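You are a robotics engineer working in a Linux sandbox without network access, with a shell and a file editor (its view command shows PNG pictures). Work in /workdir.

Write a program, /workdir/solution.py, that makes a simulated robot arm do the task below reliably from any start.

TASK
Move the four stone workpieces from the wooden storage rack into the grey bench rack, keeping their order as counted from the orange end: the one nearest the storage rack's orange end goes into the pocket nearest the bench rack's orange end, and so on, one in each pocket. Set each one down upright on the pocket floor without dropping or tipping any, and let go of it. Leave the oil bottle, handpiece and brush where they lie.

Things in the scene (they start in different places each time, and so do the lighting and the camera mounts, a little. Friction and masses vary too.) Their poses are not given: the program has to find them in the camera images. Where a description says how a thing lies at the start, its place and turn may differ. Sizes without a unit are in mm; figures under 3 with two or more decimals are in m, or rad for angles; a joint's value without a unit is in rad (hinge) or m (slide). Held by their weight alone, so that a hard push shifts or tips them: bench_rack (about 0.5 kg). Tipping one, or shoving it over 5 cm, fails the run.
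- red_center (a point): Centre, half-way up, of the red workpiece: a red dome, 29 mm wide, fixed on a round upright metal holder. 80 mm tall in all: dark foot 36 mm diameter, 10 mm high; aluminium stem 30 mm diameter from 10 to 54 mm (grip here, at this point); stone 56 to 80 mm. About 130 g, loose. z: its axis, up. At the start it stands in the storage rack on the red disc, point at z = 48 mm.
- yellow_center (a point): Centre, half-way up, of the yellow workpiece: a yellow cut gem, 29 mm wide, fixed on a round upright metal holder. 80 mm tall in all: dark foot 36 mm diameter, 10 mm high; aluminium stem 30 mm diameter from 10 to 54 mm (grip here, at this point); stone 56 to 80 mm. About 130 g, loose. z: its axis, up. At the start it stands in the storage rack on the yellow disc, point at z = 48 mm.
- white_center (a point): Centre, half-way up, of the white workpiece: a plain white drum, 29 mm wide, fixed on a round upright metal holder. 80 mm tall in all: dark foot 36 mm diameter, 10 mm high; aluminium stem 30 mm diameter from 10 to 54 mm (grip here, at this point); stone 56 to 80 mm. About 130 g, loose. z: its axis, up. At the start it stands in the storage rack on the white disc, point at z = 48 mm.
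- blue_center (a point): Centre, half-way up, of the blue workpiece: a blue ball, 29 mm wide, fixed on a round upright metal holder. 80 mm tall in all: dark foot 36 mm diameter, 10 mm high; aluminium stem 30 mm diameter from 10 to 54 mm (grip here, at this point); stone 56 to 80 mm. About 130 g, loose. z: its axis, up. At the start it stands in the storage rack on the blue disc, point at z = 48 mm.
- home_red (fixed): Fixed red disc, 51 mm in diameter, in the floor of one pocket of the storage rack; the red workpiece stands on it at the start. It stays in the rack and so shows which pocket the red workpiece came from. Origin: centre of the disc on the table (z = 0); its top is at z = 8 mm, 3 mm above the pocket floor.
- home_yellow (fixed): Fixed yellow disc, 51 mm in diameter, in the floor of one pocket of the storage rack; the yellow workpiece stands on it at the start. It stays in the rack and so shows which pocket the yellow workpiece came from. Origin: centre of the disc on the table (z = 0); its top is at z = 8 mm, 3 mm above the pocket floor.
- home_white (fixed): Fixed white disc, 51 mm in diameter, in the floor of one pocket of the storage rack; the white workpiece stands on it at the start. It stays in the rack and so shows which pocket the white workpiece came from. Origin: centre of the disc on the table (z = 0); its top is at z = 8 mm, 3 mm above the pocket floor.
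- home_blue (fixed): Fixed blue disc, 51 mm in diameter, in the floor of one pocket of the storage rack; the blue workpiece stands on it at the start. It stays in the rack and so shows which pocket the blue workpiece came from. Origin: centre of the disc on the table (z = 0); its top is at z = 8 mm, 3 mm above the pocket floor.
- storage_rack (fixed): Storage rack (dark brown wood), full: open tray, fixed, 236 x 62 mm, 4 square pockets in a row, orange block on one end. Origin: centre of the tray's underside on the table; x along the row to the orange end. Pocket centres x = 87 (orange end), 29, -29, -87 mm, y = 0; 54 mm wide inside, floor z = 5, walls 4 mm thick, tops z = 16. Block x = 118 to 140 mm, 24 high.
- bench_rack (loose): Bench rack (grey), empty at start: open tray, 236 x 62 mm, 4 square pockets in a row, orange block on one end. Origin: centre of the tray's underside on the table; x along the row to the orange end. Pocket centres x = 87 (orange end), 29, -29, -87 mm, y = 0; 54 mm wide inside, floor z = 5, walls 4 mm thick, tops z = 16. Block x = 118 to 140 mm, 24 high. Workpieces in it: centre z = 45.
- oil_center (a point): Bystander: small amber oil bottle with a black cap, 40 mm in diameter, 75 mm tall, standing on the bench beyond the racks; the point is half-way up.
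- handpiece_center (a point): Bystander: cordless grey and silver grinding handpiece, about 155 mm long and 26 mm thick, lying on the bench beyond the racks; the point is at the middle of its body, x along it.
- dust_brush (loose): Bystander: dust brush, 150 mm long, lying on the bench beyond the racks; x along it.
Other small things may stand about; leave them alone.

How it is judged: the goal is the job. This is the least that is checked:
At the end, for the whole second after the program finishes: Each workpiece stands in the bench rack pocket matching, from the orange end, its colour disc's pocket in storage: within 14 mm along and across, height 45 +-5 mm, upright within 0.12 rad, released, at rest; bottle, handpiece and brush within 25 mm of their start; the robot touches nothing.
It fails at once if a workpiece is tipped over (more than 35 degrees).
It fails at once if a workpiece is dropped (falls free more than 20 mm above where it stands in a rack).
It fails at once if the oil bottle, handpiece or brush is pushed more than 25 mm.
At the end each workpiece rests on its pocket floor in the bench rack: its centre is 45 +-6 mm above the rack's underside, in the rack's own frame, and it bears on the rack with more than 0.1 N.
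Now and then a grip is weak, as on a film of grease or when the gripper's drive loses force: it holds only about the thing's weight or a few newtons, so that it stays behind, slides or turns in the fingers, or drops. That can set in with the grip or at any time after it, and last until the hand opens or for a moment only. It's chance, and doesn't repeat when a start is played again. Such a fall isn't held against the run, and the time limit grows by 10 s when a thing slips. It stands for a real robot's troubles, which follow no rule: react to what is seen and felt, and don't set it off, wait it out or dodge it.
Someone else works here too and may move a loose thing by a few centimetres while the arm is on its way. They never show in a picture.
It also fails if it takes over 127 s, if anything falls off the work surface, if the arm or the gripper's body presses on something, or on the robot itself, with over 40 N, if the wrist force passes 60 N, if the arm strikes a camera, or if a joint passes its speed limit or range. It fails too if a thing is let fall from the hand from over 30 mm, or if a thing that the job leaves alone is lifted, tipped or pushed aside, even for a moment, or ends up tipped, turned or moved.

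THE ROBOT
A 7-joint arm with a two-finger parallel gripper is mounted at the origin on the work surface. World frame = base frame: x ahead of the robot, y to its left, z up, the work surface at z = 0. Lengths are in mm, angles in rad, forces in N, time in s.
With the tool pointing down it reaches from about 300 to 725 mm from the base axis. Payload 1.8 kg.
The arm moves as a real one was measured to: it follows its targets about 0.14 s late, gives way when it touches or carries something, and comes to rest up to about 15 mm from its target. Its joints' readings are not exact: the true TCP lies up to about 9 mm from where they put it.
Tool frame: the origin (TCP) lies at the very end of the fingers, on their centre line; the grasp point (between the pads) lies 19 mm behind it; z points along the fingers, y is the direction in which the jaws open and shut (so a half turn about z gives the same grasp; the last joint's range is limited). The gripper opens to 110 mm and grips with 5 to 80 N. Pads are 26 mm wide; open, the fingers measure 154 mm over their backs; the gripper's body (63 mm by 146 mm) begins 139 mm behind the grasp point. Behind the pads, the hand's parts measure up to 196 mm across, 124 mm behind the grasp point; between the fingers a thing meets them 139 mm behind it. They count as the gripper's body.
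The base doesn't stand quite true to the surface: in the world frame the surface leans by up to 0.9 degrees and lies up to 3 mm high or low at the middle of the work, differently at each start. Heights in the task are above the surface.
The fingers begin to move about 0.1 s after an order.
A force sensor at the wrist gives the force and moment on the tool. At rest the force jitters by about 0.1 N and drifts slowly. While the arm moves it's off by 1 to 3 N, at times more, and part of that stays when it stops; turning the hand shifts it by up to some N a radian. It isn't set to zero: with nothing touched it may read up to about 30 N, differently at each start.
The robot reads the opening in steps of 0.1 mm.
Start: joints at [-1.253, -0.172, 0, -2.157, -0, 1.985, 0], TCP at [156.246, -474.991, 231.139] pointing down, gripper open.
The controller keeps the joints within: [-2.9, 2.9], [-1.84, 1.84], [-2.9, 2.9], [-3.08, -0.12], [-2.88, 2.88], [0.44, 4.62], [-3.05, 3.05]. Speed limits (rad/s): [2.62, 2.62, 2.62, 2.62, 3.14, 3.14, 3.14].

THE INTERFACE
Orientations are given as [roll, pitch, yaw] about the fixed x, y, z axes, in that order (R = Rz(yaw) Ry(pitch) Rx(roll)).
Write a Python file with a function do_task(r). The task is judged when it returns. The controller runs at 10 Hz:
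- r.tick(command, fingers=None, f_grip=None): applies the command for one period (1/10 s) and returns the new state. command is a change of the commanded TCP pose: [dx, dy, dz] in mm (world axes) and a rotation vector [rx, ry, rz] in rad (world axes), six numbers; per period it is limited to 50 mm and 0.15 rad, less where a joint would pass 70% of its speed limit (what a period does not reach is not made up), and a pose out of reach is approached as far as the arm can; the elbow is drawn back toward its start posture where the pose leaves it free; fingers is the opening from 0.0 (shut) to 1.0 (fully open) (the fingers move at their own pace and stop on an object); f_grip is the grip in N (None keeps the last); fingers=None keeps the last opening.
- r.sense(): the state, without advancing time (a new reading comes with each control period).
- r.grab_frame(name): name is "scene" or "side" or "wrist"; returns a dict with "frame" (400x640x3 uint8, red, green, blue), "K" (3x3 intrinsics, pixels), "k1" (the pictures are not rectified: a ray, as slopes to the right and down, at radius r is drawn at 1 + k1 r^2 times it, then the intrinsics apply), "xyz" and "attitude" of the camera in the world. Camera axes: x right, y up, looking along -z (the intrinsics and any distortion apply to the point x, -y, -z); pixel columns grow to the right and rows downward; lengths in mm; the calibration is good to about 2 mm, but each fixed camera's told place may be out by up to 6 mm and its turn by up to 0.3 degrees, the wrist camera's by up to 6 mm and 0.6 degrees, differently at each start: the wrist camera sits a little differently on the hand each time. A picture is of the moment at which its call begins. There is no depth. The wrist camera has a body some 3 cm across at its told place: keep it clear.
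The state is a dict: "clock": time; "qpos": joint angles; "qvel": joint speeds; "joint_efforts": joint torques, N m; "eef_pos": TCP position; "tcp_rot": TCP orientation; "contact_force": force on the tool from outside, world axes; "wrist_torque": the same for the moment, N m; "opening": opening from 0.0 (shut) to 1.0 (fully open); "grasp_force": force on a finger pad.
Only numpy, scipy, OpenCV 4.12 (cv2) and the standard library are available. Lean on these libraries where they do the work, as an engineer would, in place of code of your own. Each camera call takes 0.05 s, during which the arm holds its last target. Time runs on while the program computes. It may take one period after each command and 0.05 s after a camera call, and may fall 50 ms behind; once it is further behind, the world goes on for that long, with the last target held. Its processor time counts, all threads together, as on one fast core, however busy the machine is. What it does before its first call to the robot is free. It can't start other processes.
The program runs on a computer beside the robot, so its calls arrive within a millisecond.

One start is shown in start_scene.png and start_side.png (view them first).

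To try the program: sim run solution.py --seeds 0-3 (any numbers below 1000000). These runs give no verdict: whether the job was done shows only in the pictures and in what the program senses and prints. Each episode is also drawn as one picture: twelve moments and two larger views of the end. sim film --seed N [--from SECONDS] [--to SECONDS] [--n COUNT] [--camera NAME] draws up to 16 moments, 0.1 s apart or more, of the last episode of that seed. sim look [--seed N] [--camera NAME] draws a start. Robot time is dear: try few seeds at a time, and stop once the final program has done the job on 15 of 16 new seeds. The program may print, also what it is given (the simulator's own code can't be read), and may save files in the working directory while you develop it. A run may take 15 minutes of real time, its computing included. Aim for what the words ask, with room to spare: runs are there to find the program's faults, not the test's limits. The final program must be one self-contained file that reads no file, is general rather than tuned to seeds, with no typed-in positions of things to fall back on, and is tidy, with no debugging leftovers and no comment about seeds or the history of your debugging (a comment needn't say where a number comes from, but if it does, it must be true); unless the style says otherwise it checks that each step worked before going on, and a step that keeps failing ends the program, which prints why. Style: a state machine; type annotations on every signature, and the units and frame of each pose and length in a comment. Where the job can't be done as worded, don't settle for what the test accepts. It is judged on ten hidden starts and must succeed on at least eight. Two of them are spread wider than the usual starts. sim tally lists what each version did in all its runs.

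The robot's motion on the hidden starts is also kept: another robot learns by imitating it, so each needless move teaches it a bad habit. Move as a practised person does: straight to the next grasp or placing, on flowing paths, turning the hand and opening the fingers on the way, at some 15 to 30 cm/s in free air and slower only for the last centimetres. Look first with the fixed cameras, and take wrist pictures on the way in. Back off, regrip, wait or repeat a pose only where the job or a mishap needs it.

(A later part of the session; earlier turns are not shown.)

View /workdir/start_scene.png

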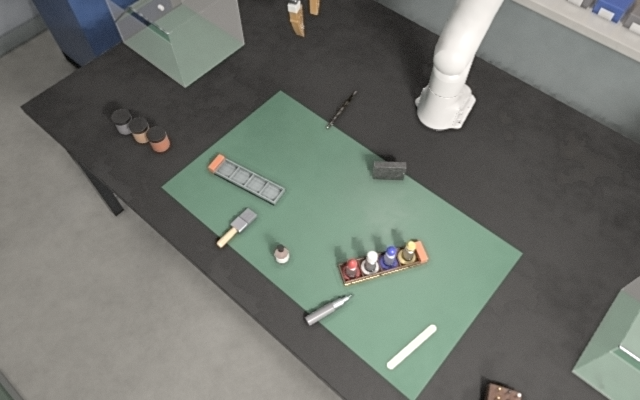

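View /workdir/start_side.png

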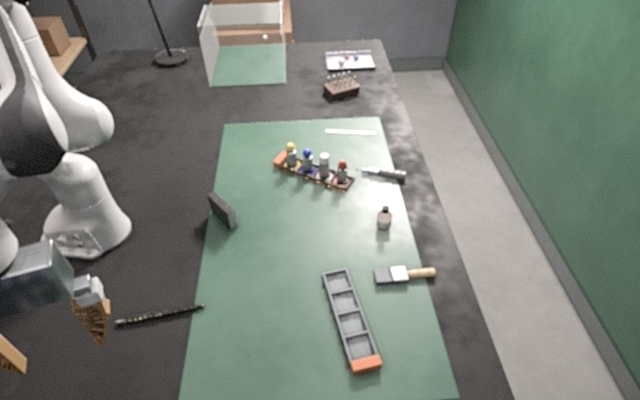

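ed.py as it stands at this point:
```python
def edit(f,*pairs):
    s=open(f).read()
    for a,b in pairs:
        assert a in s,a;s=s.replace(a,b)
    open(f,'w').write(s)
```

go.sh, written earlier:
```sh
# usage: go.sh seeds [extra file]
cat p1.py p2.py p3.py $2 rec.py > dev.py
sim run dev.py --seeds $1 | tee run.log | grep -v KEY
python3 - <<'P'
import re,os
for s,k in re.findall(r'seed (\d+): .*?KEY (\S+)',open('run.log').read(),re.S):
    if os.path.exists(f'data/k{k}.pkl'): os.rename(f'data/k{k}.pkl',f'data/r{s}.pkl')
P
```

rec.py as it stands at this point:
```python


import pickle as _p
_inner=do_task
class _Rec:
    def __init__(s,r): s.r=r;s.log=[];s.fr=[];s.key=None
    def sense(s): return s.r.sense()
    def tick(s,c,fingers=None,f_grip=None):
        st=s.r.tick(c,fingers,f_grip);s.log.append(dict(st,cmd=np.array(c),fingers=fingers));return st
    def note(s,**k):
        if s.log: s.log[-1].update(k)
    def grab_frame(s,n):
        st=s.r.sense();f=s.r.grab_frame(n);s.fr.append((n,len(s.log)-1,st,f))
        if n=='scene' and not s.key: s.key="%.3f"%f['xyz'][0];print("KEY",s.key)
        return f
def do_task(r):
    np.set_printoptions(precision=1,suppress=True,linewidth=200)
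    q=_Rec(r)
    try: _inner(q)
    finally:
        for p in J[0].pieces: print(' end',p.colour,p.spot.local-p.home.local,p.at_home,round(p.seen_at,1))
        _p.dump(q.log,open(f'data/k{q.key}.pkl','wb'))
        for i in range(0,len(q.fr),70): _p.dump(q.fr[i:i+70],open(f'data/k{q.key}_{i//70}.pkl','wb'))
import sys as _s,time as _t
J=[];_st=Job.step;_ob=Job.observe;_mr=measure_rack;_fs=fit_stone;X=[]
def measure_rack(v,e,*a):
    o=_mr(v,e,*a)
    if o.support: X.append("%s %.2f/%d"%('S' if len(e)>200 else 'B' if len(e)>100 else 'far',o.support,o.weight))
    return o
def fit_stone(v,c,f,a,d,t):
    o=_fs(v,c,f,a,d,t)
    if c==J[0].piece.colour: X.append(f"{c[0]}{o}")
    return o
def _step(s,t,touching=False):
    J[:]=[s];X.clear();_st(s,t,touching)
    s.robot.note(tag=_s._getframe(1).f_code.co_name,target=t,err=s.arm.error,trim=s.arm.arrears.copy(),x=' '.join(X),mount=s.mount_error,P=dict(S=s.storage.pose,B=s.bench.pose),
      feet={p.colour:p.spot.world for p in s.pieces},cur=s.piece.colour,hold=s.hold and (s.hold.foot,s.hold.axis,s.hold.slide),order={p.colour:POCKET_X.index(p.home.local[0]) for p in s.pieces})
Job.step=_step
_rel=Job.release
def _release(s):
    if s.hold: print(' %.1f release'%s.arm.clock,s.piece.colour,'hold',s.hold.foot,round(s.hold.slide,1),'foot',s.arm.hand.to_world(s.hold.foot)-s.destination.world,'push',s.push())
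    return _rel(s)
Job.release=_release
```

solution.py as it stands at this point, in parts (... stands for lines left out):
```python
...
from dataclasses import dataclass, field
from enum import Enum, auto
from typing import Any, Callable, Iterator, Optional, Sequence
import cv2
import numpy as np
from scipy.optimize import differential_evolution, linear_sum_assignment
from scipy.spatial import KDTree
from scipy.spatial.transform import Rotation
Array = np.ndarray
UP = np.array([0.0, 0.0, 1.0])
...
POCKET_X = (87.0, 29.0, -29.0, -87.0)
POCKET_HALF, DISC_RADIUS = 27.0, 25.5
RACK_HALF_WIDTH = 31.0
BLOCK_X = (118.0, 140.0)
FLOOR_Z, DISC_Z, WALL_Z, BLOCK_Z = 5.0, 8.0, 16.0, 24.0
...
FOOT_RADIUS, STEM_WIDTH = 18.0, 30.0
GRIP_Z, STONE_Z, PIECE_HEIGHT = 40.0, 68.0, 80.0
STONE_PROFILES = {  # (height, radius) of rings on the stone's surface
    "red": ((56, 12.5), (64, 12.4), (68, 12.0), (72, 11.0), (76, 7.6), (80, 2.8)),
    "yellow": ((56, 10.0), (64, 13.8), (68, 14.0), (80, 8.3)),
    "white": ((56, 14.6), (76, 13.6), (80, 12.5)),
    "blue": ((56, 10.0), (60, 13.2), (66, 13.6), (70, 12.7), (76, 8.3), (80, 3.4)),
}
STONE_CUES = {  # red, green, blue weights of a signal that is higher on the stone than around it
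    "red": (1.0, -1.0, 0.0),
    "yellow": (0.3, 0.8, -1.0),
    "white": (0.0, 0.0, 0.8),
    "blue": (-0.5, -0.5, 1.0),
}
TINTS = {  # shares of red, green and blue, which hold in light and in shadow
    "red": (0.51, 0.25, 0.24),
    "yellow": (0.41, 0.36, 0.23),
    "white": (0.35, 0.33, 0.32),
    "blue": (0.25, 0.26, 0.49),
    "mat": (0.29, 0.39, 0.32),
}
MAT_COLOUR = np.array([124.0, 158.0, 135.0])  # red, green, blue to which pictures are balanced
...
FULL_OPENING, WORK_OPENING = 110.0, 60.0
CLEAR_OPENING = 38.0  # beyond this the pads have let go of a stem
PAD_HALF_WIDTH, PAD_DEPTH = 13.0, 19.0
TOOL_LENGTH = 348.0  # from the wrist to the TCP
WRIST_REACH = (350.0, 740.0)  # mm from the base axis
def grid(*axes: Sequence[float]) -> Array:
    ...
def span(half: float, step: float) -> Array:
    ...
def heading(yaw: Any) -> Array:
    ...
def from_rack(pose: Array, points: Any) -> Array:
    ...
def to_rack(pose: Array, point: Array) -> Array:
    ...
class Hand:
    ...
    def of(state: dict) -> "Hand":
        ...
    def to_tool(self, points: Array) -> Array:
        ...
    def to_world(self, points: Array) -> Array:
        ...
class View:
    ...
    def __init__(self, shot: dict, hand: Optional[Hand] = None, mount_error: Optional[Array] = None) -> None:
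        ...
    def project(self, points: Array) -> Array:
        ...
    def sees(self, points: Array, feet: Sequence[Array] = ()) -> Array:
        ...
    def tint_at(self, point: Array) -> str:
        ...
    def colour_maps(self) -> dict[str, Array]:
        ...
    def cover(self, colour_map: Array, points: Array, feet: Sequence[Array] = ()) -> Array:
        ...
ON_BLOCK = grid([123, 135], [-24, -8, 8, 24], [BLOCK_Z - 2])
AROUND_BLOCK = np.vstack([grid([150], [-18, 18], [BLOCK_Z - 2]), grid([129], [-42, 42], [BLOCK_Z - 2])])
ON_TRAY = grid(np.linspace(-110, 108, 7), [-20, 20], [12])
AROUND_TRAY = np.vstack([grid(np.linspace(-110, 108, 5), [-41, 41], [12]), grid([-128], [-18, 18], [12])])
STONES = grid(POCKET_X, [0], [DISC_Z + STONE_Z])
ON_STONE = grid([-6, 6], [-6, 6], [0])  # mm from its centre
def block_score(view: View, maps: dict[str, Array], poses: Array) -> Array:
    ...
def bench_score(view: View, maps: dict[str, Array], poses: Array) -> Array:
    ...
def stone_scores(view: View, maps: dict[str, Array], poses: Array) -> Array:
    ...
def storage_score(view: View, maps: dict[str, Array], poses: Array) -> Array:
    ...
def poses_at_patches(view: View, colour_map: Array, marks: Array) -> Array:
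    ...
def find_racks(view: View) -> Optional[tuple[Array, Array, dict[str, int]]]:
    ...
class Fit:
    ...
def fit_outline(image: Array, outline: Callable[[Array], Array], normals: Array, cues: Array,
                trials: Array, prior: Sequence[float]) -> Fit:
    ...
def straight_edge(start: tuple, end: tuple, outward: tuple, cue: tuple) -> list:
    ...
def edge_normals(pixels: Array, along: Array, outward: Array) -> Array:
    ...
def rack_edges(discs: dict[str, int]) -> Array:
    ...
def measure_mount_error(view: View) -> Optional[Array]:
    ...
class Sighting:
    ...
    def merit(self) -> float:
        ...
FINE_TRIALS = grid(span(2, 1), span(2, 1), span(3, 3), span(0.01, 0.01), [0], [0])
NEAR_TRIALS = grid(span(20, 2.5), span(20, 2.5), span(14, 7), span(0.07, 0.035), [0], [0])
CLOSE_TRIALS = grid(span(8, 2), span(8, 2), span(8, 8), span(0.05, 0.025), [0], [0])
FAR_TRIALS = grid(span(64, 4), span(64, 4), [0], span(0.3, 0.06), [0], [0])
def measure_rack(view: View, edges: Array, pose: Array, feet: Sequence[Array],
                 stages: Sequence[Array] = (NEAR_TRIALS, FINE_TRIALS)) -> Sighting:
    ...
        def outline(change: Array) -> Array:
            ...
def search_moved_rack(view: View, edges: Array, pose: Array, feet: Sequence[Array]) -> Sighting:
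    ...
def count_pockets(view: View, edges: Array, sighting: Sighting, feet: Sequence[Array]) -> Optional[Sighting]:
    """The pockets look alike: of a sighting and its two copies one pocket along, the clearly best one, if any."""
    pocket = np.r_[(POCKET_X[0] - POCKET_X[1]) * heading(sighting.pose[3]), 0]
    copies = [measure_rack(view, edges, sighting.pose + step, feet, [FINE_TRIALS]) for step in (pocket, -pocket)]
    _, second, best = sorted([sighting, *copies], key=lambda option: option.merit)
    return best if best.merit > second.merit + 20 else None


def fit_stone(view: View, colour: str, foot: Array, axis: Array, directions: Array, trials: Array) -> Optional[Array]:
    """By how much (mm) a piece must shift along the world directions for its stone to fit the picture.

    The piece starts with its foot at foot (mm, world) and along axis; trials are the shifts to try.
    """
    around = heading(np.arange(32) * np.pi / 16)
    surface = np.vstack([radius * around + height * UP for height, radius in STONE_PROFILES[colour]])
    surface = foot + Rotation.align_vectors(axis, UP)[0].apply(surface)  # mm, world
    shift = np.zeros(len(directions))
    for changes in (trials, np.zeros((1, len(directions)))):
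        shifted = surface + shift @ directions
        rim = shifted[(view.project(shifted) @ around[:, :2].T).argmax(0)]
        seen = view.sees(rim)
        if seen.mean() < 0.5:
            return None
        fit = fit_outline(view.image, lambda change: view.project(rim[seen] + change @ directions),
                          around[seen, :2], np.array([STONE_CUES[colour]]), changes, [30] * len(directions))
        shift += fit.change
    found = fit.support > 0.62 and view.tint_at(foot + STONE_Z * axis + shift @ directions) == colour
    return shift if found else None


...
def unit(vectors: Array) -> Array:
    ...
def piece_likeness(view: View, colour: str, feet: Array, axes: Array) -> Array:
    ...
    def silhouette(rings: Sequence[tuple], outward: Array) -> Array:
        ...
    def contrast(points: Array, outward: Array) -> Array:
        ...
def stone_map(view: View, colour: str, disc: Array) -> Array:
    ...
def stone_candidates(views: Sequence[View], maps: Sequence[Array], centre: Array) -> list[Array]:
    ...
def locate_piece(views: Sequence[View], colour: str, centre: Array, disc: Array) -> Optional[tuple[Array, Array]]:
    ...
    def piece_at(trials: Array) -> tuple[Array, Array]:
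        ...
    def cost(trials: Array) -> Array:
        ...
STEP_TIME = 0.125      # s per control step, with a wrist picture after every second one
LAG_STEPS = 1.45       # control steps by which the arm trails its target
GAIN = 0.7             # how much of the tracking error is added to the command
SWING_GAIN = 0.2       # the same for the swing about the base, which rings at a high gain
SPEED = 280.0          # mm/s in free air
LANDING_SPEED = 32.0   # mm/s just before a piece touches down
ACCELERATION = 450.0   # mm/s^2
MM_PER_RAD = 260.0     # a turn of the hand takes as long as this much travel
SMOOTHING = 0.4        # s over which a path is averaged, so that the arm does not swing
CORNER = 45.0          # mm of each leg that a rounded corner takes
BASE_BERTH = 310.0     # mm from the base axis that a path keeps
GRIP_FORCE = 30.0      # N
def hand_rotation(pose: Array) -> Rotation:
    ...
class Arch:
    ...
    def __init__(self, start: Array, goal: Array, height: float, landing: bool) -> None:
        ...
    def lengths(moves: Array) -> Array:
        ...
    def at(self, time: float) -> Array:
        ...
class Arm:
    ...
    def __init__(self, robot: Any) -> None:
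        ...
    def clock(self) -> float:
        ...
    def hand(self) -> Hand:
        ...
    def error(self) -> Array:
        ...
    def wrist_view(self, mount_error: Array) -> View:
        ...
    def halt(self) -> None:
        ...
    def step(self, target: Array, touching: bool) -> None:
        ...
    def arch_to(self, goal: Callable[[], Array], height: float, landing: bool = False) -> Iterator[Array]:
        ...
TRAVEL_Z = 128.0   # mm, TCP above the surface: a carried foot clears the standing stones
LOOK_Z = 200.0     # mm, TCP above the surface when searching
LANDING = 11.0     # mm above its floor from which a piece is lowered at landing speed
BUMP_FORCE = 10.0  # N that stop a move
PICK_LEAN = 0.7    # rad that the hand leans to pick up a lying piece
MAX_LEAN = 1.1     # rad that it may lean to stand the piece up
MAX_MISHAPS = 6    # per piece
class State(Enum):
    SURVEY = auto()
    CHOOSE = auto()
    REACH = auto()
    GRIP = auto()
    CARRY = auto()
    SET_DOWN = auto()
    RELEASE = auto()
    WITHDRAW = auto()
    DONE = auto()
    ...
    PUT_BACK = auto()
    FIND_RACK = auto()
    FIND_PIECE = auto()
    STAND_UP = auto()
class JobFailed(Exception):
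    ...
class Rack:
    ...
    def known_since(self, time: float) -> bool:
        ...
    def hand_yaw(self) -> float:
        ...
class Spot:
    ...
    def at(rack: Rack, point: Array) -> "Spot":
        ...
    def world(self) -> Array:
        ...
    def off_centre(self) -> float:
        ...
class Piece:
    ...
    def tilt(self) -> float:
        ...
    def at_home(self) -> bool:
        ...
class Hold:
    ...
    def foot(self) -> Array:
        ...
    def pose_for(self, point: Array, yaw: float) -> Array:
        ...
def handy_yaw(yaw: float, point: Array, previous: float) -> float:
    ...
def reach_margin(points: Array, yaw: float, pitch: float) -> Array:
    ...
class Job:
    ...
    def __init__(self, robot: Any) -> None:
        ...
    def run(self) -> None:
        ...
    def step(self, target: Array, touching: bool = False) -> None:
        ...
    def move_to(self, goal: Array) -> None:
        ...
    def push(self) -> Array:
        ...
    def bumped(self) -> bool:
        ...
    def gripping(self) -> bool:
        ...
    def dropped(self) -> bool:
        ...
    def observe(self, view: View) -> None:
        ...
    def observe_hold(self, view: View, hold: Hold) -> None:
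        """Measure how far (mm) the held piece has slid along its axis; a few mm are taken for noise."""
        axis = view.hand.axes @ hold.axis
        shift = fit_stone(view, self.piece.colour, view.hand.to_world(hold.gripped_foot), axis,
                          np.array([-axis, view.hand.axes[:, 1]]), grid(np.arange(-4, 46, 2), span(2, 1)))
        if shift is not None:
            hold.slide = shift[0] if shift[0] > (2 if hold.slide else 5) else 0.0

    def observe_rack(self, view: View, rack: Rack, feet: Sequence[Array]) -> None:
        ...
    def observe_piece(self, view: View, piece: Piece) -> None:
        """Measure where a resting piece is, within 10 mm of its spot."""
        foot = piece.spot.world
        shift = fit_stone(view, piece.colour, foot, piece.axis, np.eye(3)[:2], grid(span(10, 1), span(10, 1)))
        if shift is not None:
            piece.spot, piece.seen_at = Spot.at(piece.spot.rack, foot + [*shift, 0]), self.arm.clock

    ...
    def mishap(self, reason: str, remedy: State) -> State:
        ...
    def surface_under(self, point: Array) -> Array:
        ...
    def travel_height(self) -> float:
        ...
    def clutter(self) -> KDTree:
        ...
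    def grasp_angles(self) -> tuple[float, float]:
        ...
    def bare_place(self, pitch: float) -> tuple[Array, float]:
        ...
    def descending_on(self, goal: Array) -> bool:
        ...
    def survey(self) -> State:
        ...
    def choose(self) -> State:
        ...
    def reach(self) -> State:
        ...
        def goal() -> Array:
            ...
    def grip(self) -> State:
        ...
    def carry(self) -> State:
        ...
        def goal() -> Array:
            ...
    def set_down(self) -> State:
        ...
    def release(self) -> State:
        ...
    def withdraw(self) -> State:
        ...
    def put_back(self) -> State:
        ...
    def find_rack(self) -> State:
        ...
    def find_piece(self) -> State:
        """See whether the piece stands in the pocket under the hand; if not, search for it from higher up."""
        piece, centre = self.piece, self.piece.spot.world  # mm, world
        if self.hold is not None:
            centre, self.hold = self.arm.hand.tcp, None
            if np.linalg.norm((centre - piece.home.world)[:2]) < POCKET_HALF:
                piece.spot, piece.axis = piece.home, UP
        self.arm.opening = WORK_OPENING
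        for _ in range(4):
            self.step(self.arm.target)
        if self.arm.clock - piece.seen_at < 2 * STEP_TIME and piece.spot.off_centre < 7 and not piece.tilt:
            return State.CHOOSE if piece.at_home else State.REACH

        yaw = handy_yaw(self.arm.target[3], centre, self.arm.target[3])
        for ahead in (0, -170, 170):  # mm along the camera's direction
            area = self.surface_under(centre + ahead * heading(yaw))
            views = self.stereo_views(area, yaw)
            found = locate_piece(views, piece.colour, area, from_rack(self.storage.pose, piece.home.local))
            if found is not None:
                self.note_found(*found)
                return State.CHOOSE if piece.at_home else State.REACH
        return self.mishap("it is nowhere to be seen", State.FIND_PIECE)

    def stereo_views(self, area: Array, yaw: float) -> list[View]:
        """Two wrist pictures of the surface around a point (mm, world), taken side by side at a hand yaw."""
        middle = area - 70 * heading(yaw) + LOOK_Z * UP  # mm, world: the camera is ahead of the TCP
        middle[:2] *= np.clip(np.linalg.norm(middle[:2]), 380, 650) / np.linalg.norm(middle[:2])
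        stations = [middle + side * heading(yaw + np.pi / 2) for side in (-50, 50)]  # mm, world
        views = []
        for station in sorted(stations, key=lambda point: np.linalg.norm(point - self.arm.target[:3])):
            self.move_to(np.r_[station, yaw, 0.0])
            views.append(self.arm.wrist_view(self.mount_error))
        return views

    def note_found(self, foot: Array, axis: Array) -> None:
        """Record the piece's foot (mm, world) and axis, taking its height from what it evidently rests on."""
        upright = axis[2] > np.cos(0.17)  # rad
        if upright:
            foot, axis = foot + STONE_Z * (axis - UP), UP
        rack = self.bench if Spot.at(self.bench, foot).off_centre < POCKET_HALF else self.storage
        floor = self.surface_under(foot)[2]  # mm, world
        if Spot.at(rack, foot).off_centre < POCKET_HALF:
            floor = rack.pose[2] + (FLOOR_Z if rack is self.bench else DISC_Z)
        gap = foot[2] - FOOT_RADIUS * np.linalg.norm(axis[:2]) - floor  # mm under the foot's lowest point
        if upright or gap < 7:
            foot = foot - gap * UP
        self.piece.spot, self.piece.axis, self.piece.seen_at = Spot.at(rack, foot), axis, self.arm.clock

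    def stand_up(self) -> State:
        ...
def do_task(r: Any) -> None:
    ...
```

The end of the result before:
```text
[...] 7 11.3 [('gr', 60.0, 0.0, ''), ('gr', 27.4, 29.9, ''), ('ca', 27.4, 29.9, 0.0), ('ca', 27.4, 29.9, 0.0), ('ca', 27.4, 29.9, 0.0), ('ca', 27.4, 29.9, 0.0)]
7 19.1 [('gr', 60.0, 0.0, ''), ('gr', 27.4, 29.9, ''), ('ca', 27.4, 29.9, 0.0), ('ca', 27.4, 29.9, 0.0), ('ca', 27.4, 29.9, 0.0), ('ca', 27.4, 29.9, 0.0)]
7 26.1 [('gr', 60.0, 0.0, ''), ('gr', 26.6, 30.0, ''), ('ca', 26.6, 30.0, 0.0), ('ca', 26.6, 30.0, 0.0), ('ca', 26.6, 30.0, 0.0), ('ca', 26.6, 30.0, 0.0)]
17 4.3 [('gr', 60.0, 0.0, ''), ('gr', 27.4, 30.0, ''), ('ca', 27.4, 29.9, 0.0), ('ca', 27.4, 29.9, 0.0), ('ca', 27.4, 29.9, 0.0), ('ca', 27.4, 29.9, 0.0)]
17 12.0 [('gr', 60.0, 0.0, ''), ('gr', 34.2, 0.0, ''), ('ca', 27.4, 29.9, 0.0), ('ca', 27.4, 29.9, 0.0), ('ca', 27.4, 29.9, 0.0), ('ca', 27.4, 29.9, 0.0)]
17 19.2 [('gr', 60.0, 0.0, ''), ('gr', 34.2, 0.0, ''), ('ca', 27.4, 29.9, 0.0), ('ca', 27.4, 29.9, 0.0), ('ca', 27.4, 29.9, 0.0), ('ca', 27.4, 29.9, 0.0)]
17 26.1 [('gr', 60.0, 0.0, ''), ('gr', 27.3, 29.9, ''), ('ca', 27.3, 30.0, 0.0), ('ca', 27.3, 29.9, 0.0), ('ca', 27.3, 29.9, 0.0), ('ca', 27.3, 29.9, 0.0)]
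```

```bash
cd /workdir && cat > t12.py <<'E'
from solution import *
import pickle
np.set_printoptions(precision=2,suppress=True,linewidth=200)
log,fr=pickle.load(open('data/r2001.pkl','rb'));I=[];last=None
for k,(n,i,st,f) in enumerate(fr):
    l=log[i]
    if k<2 or 'mount' not in l: continue
    w=to_rack(l['P']['B'],l['feet']['white'])
    stereo=l['tag']=='move_to' and (log[min(i+1,len(log)-1)]['tag']!='move_to' or np.linalg.norm(l['target']-log[i-1]['target'])<3 and st['eef_pos'][2]>180)
    if 21.5<st['clock']<53 and (last is None or np.abs(w-last).max()>.3 or stereo):
        print(k,round(st['clock'],2),l['tag'],w,stereo)
        if st['clock']>29:
            v=View(f,Hand.of(st),l['mount']);im=v.image.copy()
            cv2.circle(im,tuple(map(int,v.project(l['feet']['white']+STONE_Z*UP))),4,(255,0,255),-1)
            cv2.putText(im,f'{k} {st["clock"]:.1f}',(5,30),0,1,(255,0,255),2);I.append(cv2.resize(im,(480,300)))
    last=w
I=I[:16];I+=[I[0]*0]*(-len(I)%4);cv2.imwrite('o.png',np.vstack([np.hstack(I[i:i+4]) for i in range(0,len(I),4)])[...,::-1])
E
OPENBLAS_NUM_THREADS=1 python3 t12.py; cat t8.py; sim tally | tail -5
```

View /workdir/o.png

View /workdir/pics/film_102_2001.png

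```text
87 21.68 set_down [-458.22   53.4    13.13] False
88 21.93 set_down [-458.06   52.9    13.07] False
89 22.18 release [-26.7    0.43   5.  ] False
90 22.43 reach [-27.77   1.1    5.  ] False
93 23.18 reach [-27.36   1.2    5.  ] False
94 23.43 reach [-16.07   4.55   5.  ] False
124 30.93 move_to [-14.44   3.28   5.  ] False
125 31.18 move_to [-26.51   1.01   5.  ] False
126 31.43 move_to [-25.06   0.8    5.  ] False
127 31.68 move_to [-27.07   1.48   5.  ] False
128 31.93 move_to [-27.93   1.72   5.  ] False
129 32.08 move_to [-27.93   1.72   5.  ] True
130 32.23 move_to [-27.62   1.71   5.  ] False
132 32.73 move_to [-27.01   2.5    5.  ] False
133 32.98 move_to [-27.68   0.89   5.  ] False
134 33.23 move_to [-27.79   0.67   5.  ] True
135 33.28 move_to [-27.79   0.67   5.  ] True
136 34.22 reach [-18.86   9.89   8.91] False
137 34.47 reach [-18.7    9.27   8.91] False
138 34.72 reach [-17.59  10.53   8.91] False
139 34.97 reach [-14.89  12.29   8.91] False
140 35.22 reach [-11.88  15.51   8.91] False
143 35.97 reach [-8.73 23.    8.91] False
160 40.22 move_to [-8.89 22.94  8.91] True
169 42.47 release [-25.3   -0.98   5.  ] False
181 45.47 move_to [-25.3   -0.98   5.  ] True
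182 45.52 move_to [-25.3   -0.98   5.  ] True
187 46.67 move_to [-25.3   -0.98   5.  ] True
188 47.58 reach [24.54 11.46 22.1 ] False
192 48.58 reach [23.32  9.06 22.1 ] False
193 48.83 reach [22.97  9.31 22.1 ] False
199 50.33 reach [27.56 12.36 22.1 ] False
206 52.08 reach [24.5  17.93 22.1 ] False
from solution import *
import solution,pickle,glob,os,time
np.set_printoptions(precision=2,suppress=True,linewidth=200)
de=solution.differential_evolution;F=[]
solution.differential_evolution=lambda *a,**k:(F.append(de(*a,**k)),F[-1])[1]
ims=[]
def disc(s):
    l=[l for l in pickle.load(open(f'data/r{s}.pkl','rb'))[0] if l.get('tag')=='grip'][0];return from_rack(l['P']['S'],[POCKET_X[l['order'][l['cur']]],0,5])
DISC=[disc(s) for s in (8,9,11,11,13,12,12,13,15,15,15,15,15)]
for fn in sorted(glob.glob('data/loc_*'),key=os.path.getmtime):
    vs,c,a=pickle.load(open(fn,'rb'));V=[]
    for d in vs: v=View.__new__(View);v.__dict__=dict(d,hand=Hand(**d['hand']));V.append(v)
    F.clear();t=time.process_time();r=locate_piece(V,c,a,DISC.pop(0));print(c,r,[(f.x[:3].round(),round(float(f.fun),2)) for f in F],round(time.process_time()-t,2))
    im=V[1].image[...,::-1].copy()
    if r: cv2.arrowedLine(im,*[tuple(V[1].project(r[0]+h*r[1]).astype(int).tolist()) for h in (0,80)],(255,0,255),1)
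    ims.append(im)
ims=ims[-5:]+[ims[-7]]
cv2.imwrite('m.png',np.vstack([np.hstack(ims[:3]),np.hstack(ims[3:])]))
version 18, solution.py: 6 runs, on seeds 1000-1005; peak wrist force 27 N, highest fall 25 mm, largest shift of a thing to be left alone 0 mm
version 19, dev.py: 1 runs, on seeds 1004; peak wrist force 6 N, highest fall 0 mm, largest shift of a thing to be left alone 0 mm
version 20, dev.py: 3 runs, on seeds 1004,2001,2005; peak wrist force 10 N, highest fall 35 mm, largest shift of a thing to be left alone 0 mm
version 21, dev.py: 1 runs, on seeds 18; peak wrist force 7 N, highest fall 0 mm, largest shift of a thing to be left alone 0 mm
version 22, solution.py as it stands: 6 runs, on seeds 2000-2005; peak wrist force 10 N, highest fall 0 mm, largest shift of a thing to be left alone 0 mm
```

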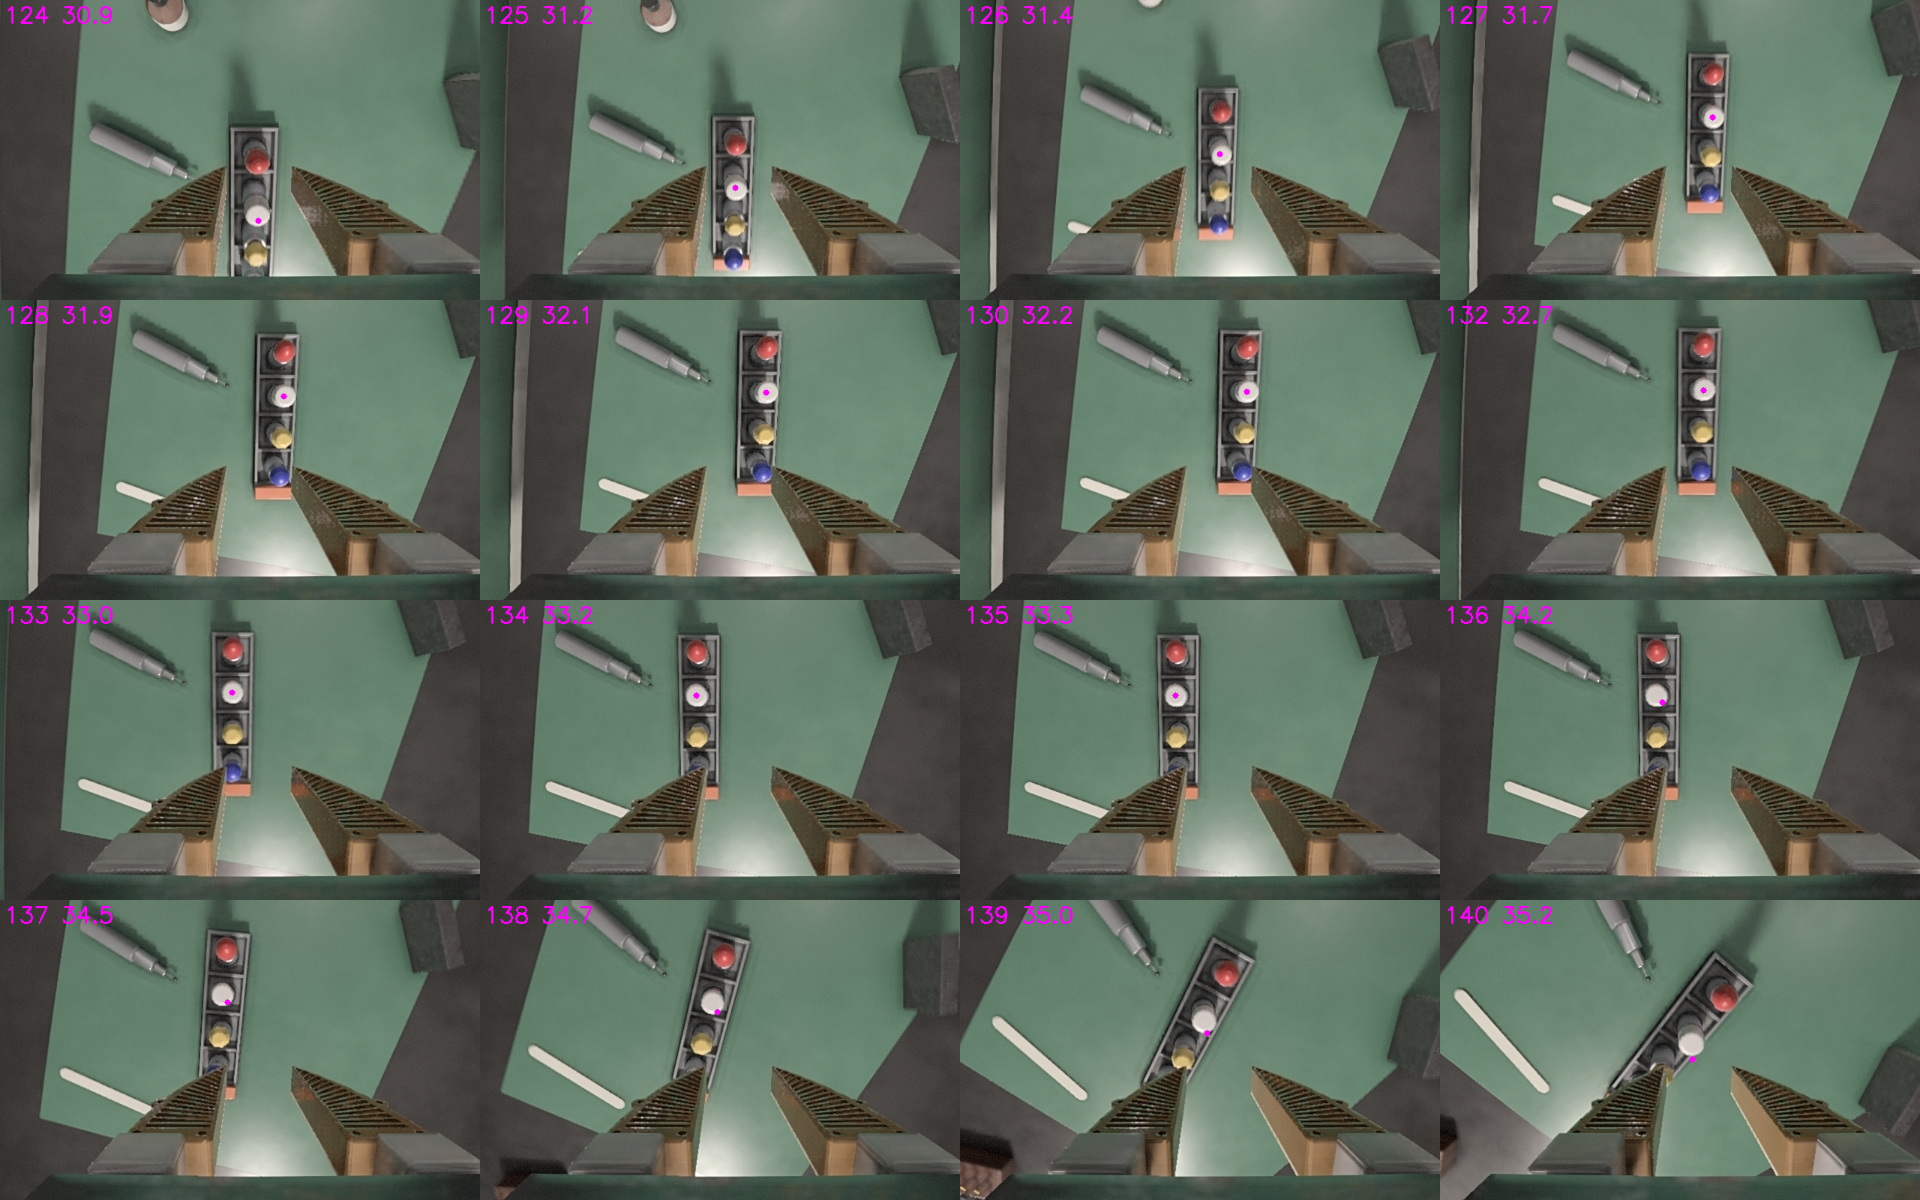

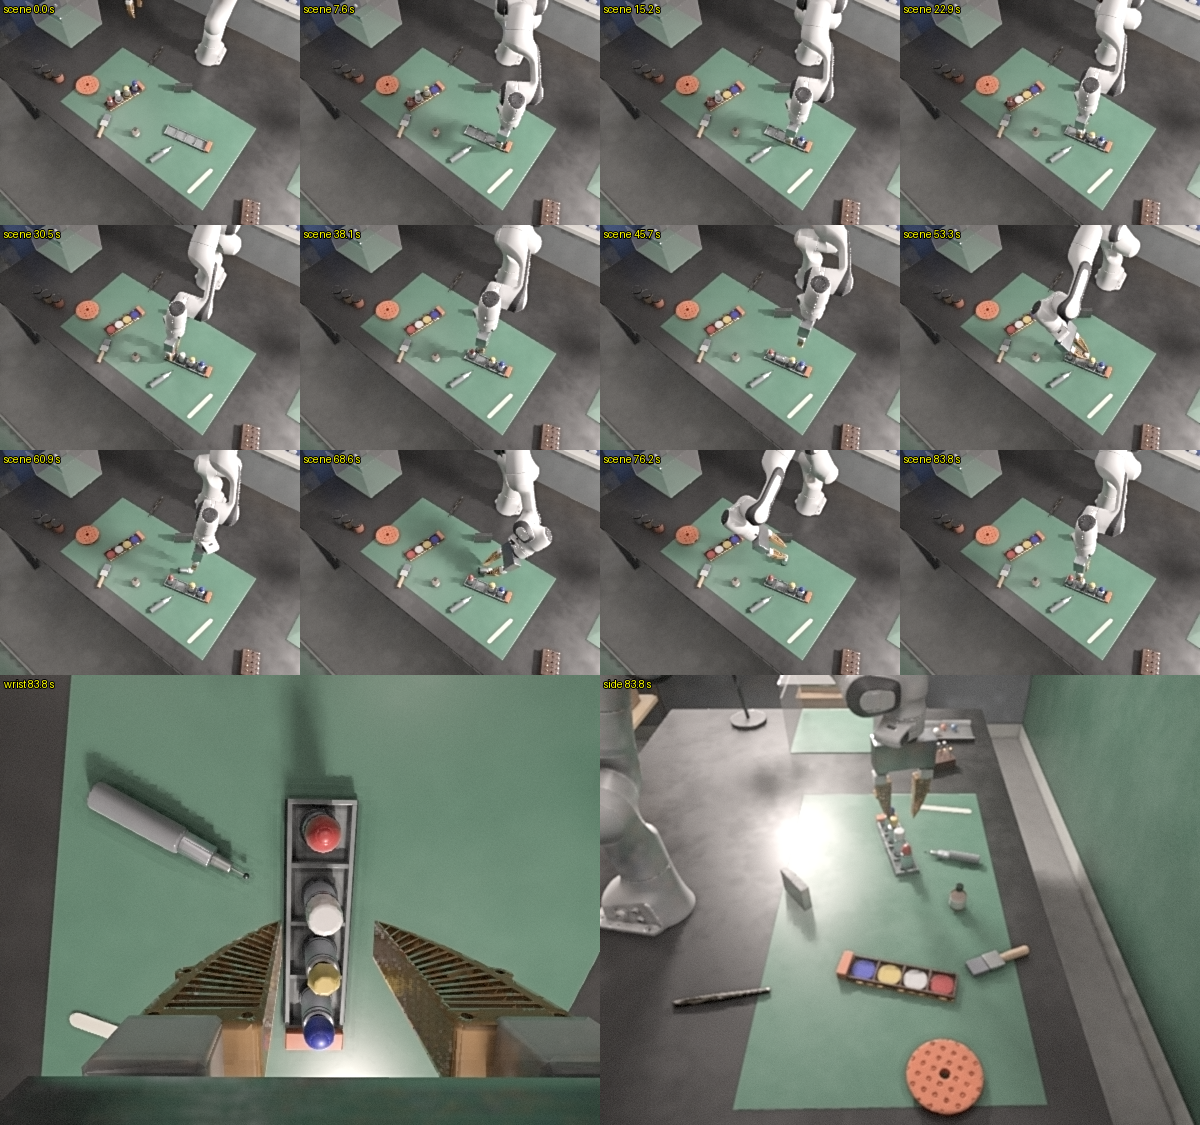

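```bash
cd /workdir && cat > t13.py <<'E'
from solution import *
import solution,pickle,collections
np.set_printoptions(precision=2,suppress=True,linewidth=200)
fo=solution.fit_outline;L=[]
def g(im,o,n,*a): f=fo(im,o,n,*a);L[:]=[len(n)/32,f.support];return f
solution.fit_outline=g
A=[];rng=np.random.default_rng(0)
for s in (2001,2005,1004,18,4,7,17,2,3,5,6):
  log,fr=pickle.load(open(f'data/r{s}.pkl','rb'));R=collections.defaultdict(list)
  for n,i,st,f in fr[2:]:
    l=log[i]
    if 'mount' not in l or l.get('hold') or l['tag'] not in('reach','withdraw','move_to') or not 2.5<st['clock']<33.3: continue
    v=View(f,Hand.of(st),l['mount'])
    for c,ft in l['feet'].items():
        if np.linalg.norm((ft-v.hand.tcp)[:2])<130 and v.hand.opening>38:
            k='B' if np.abs(to_rack(l['P']['B'],ft)[:2]-[POCKET_X[l['order'][c]],0]).max()<20 else 'S'
            for t in range(4):
                f0=from_rack(l['P'][k],[POCKET_X[l['order'][c]]+rng.uniform(-4,4),rng.uniform(-4,4),5 if k=='B' else 8])
                sh=fit_stone(v,c,f0,UP,np.eye(3)[:2],grid(span(10,1),span(10,1)))
                if sh is not None: R[c,k].append([*to_rack(l['P'][k],f0+[*sh,0])[:2],*L,st['clock']])
  for k,a in R.items():
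    a=np.array(a);e=np.linalg.norm(a[:,:2]-np.median(a[:,:2],0),axis=1);A+=list(np.c_[e,a[:,2:4]])
    for x in np.unique(np.c_[e.round(),a[:,2:]][e>5].round(2),axis=0): print(s,k,x)
A=np.array(A);ok=A[A[:,0]<5];print(len(A),len(ok),np.percentile(ok[:,1]*ok[:,2],[1,5,10,25,50]))
E
OPENBLAS_NUM_THREADS=1 python3 t13.py
```

```text
2001 ('white', 'B') [12.    0.5   0.88 23.43]
2001 ('white', 'B') [12.    0.5   0.94 23.43]
2001 ('white', 'B') [13.    0.5   1.   30.93]
4 ('yellow', 'S') [5.   1.   0.62 3.55]
4 ('yellow', 'S') [5.   1.   0.66 3.55]
6 ('white', 'B') [11.    0.59  0.84  8.3 ]
6 ('white', 'B') [12.    0.56  0.83  8.05]
2537 2526 [0.47 0.59 0.66 0.78 0.88]
```

```bash
cd /workdir && cat > t14.py <<'E'
from solution import *
import solution,pickle,collections
np.set_printoptions(precision=2,suppress=True,linewidth=200)
fo=solution.fit_outline;L=[]
def g(im,o,n,*a): f=fo(im,o,n,*a);L.append(len(n)/32);return f
solution.fit_outline=g
H=[]
for s in (2001,2005,1004,18,4,7,17,2,3,5,6):
  log,fr=pickle.load(open(f'data/r{s}.pkl','rb'));R=collections.defaultdict(list)
  for n,i,st,f in fr[2:]:
    l=log[i]
    if 'mount' not in l or st['clock']>33.3: continue
    v=View(f,Hand.of(st),l['mount'])
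    if l.get('hold'):
        ax=v.hand.axes@l['hold'][1];L.clear()
        if fit_stone(v,l['cur'],v.hand.to_world(l['hold'][0]),ax,np.array([-ax,v.hand.axes[:,1]]),grid(np.arange(-4,46,2),span(2,1))) is not None: H.append(min(L))
        last=v,l
        continue
    for c,ft in l['feet'].items():
        if np.linalg.norm((ft-v.hand.tcp)[:2])<130 and v.hand.opening>38:
            k='B' if np.abs(to_rack(l['P']['B'],ft)[:2]-[POCKET_X[l['order'][c]],0]).max()<20 else 'S';L.clear()
            if fit_stone(v,c,ft,UP,np.eye(3)[:2],grid(span(10,1),span(10,1))) is not None: R[c[0]+k].append(min(L))
  print(s,{k:(len(a),int((np.array(a)>=.72).sum())) for k,a in R.items()})
print(np.percentile(H,[0,1,10,50]))
v,l=last;around=heading(np.arange(32)*np.pi/16)
for c in STONE_PROFILES:
  o=[]
  for sl in (0,10,20,30,40):
    sf=v.hand.to_world(l['hold'][0])-sl*UP+np.vstack([r*around+h*UP for h,r in STONE_PROFILES[c]]);o.append(v.sees(sf[(v.project(sf)@around[:,:2].T).argmax(0)]).mean())
  print(c,np.array(o))
E
OPENBLAS_NUM_THREADS=1 python3 t14.py
```

```text
2001 {'bS': (6, 6), 'yS': (7, 7), 'wS': (14, 12), 'bB': (12, 11), 'rS': (15, 15), 'yB': (15, 15), 'wB': (17, 15), 'rB': (9, 9)}
2005 {'rS': (15, 15), 'bS': (17, 12), 'wS': (6, 6), 'wB': (13, 13), 'yS': (17, 14), 'rB': (10, 9), 'bB': (8, 7), 'yB': (5, 5)}
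1004 {'rS': (10, 10), 'wS': (16, 13), 'yS': (4, 4), 'yB': (5, 4), 'bS': (15, 14), 'rB': (5, 4), 'wB': (6, 4), 'bB': (5, 5)}
18 {'bS': (6, 6), 'rS': (9, 8), 'bB': (8, 7), 'yS': (9, 8), 'wS': (9, 6), 'rB': (9, 8), 'yB': (14, 13), 'wB': (11, 11)}
4 {'yS': (8, 8), 'rS': (4, 4), 'wS': (13, 11), 'rB': (3, 2), 'bS': (10, 9), 'yB': (5, 5), 'wB': (5, 5), 'bB': (5, 5)}
7 {'wS': (5, 5), 'wB': (4, 4), 'bS': (10, 9), 'rS': (6, 6), 'rB': (5, 5), 'yS': (8, 8), 'bB': (6, 5), 'yB': (5, 5)}
17 {'yS': (7, 6), 'wS': (15, 13), 'rS': (4, 4), 'rB': (5, 5), 'bS': (16, 14), 'yB': (5, 4), 'wB': (7, 4), 'bB': (5, 5)}
2 {'bS': (9, 9), 'yS': (4, 4), 'rS': (14, 14), 'yB': (2, 2), 'wS': (13, 12), 'bB': (5, 5), 'rB': (4, 2), 'wB': (3, 3)}
3 {'rS': (5, 4), 'rB': (13, 13), 'yS': (5, 4), 'wS': (4, 4), 'wB': (9, 7), 'bS': (5, 4), 'yB': (8, 7), 'bB': (5, 5)}
5 {'rS': (6, 5), 'rB': (6, 5), 'wS': (7, 7), 'bS': (9, 9), 'yS': (13, 12), 'wB': (14, 12), 'bB': (11, 11), 'yB': (5, 5)}
6 {'wS': (5, 5), 'bS': (6, 6), 'wB': (13, 12), 'bB': (16, 14), 'yS': (4, 4), 'yB': (11, 11), 'rS': (4, 4), 'rB': (5, 5)}
[0.5  0.53 0.69 0.81]
red [0.88 0.88 0.88 0.84 0.84]
yellow [0.75 0.75 0.75 0.75 0.78]
white [0.78 0.78 0.78 0.78 0.75]
blue [0.84 0.78 0.78 0.78 0.78]
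```

```bash
cd /workdir && python3 - <<'E'
from ed import edit
edit('p1.py',
('''axis: Array, directions: Array, trials: Array) -> Optional[Array]:''','''axis: Array, directions: Array, trials: Array,
              in_view: float) -> Optional[Array]:'''),
('''trials are the shifts to try.
''','''trials are the shifts to try.
    in_view is the share of the stone's outline that must be visible.
'''),
("if seen.mean() < 0.5:","if seen.mean() < in_view:"))
edit('p3.py',
("grid(np.arange(-4, 46, 2), span(2, 1)))","grid(np.arange(-4, 46, 2), span(2, 1)), in_view=0.5)"),
("np.eye(3)[:2], grid(span(10, 1), span(10, 1)))","np.eye(3)[:2], grid(span(10, 1), span(10, 1)),\n                          in_view=0.72)"),
('''        """See whether the piece stands in the pocket under the hand; if not, search for it from higher up."""''',
 '''        """See whether the piece stands in its pocket after all; if not, search for it from higher up."""'''),
('''            if np.linalg.norm((centre - piece.home.world)[:2]) < POCKET_HALF:
                piece.spot, piece.axis = piece.home, UP
''','''        if np.linalg.norm((centre - piece.home.world)[:2]) < POCKET_HALF:
            piece.spot, piece.axis, piece.seen_at = piece.home, UP, -np.inf

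        def seen_standing() -> bool:
            return self.arm.clock - piece.seen_at < 2 * STEP_TIME and piece.spot.off_centre < 7 and not piece.tilt

'''),
('''        if self.arm.clock - piece.seen_at < 2 * STEP_TIME and piece.spot.off_centre < 7 and not piece.tilt:
''','''        if not seen_standing():
            self.move_to(np.r_[self.arm.target[:2], self.travel_height(), self.arm.target[3:]])
        if seen_standing():
'''),
('''            found = locate_piece(views, piece.colour, area, from_rack(self.storage.pose, piece.home.local))
            if found is not None:
                self.note_found(*found)
                return State.CHOOSE if piece.at_home else State.REACH
''','''            if not seen_standing():
                found = locate_piece(views, piece.colour, area, from_rack(self.storage.pose, piece.home.local))
                if found is None:
                    continue
                self.note_found(*found)
            return State.CHOOSE if piece.at_home else State.REACH
'''),
('''        """Two wrist pictures of the surface around a point (mm, world), taken side by side at a hand yaw."""''',
'''        """Two wrist pictures of the surface around a point (mm, world), one from either side, at a hand yaw."""'''),
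('''        middle[:2] *= np.clip(np.linalg.norm(middle[:2]), 380, 650) / np.linalg.norm(middle[:2])
''',''),
("for side in (-50, 50)]","for side in (-100, 100)]"),
('''            self.move_to(np.r_[station, yaw, 0.0])''','''            radius = np.linalg.norm(station[:2])  # mm from the base axis
            self.move_to(np.r_[station[:2] * np.clip(radius, 350, 680) / radius, station[2], yaw, 0.0])'''),
('''        upright = axis[2] > np.cos(0.17)  # rad
        if upright:
            foot, axis = foot + STONE_Z * (axis - UP), UP
''','''        stone = foot + STONE_Z * axis  # mm, world
        off_centre = min(Spot.at(rack, stone).off_centre for rack in (self.storage, self.bench))  # mm
        high = stone[2] - self.surface_under(stone)[2] > 55  # mm
        upright = axis[2] > np.cos(0.17) or (high and not 8 < off_centre < 60)  # only by a wall can a piece lean
        if upright:
            foot, axis = stone - STONE_Z * UP, UP
'''))
edit('rec.py',("def fit_stone(v,c,f,a,d,t):\n    o=_fs(v,c,f,a,d,t)","def fit_stone(v,c,f,a,d,t,in_view):\n    o=_fs(v,c,f,a,d,t,in_view)"))
E
cat p1.py p2.py p3.py > solution.py; awk 'length>120' solution.py; cat inj.py
cat > inj5.py <<'E'

_w=Job.withdraw;_r=Job.reach;_k=[0]
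def _look(s,rack):
    vs=s.stereo_views(s.surface_under(rack.pose[:3]),rack.hand_yaw)
    for p in s.pieces:
        for k in range(2):
            f=locate_piece(vs,p.colour,s.surface_under(p.spot.world),from_rack(s.storage.pose,p.home.local))
            print(p.colour,f and (f[0]+STONE_Z*(f[1]-UP)-p.spot.world,round(float(np.arccos(f[1][2])),2)))
def _withdraw(s):
    o=_w(s);_look(s,s.bench);return o
def _reach(s):
    if not _k[0]: _k[0]=1;s.arm.opening=WORK_OPENING;_look(s,s.storage)
    return _r(s)
Job.withdraw=_withdraw;Job.reach=_reach
E
sh go.sh 2001 inj5.py
```

```text


_step0=Arm.step;_n=[0,0]
def _inj(s,t,touching):
    import sys
    if sys._getframe(3).f_code.co_name=='carry' or _n[0]: _n[0]+=1
    if AT<=_n[0]<AT+3:
        keep=s.opening;s.opening=45;_step0(s,t,touching);s.opening=keep
    else: _step0(s,t,touching)
Arm.step=_inj
_lp=locate_piece
def locate_piece(v,c,a,d):
    import time,pickle
    t=time.process_time();o=_lp(v,c,a,d);print('  locate',o and (o[0],(o[1]*100)),round(time.process_time()-t,2));_n[1]+=1
    pickle.dump(([dict(vars(x),hand=vars(x.hand)) for x in v],c,a),open(f'data/loc_{a[0]:.1f}.pkl','wb'));return o
_ch=Job.choose
def _choose(s):
    if s.pieces[0].at_home: s.pieces=s.pieces[:1]
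    return _ch(s)
Job.choose=_choose
AT=14
seed 2001: ran (42.88 s, 5.17 s of it while the program computed)
  peaks (forces smoothed over 0.04 s; joint_speed as a share of its limit): {'wrist_N': 9.55, 'joint_speed': 0.45}
  printed:
    blue (array([0.5, 0.2, 7.3]), 0.28)
    blue (array([ 1.8, -0.5,  7.7]), 0.37)
    yellow (array([ 0.1,  0.6, -3.4]), 0.02)
    yellow (array([0.1, 2.2, 1.8]), 0.06)
    white (array([-1.4,  0.5, -0.4]), 0.04)
    white (array([-1.5,  1.1,  0.8]), 0.04)
    red (array([4.2, 1. , 1.3]), 0.26)
    red (array([4.8, 0.6, 0.2]), 0.27)
     12.3 release blue hold [-0.8  0.  21.1] 0.0 foot [-0.1 -0.5 -1.6] push [-1.4 -0.1  5.3]
     20.0 release yellow hold [ 0.1 -0.  19.6] 0.0 foot [-0.6  1.2 -1.1] push [-0.5 -0.4  3.9]
     27.3 release white hold [-0.6 -0.  19.3] 0.0 foot [-1.1  1.7 -1.9] push [-0.   0.1  4.3]
     34.6 release red hold [-0.8 -0.  19.8] 0.0 foot [-0.8  2.4 -3.3] push [-1.7  0.1  6.4]
    blue (array([-0.1,  1.2,  3.3]), 0.13)
    blue (array([0.2, 0.7, 4.1]), 0.12)
    yellow (array([ 0.3, -0. ,  7.5]), 0.34)
    yellow (array([ 0.8,  1.7, -2.8]), 0.15)
    white (array([ 0.6, -0.6,  2.9]), 0.21)
    white (array([0.3, 1.4, 3.9]), 0.19)
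    red (array([ 2.3, -4.5,  1. ]), 0.62)
    red (array([-1.5, -2.5, -2.5]), 0.04)
    All four workpieces stand in the bench rack.
     end blue [-1.6  1.3 -0. ] True 39.0
     end yellow [-0.3  1.  -0. ] True 39.0
     end white [ 0.7  1.9 -0. ] True 39.0
     end red [ 3.4  1.3 -0. ] True 37.0
seed 2001 drawn, picture: /workdir/pics/film_103_2001.png
1 run
```

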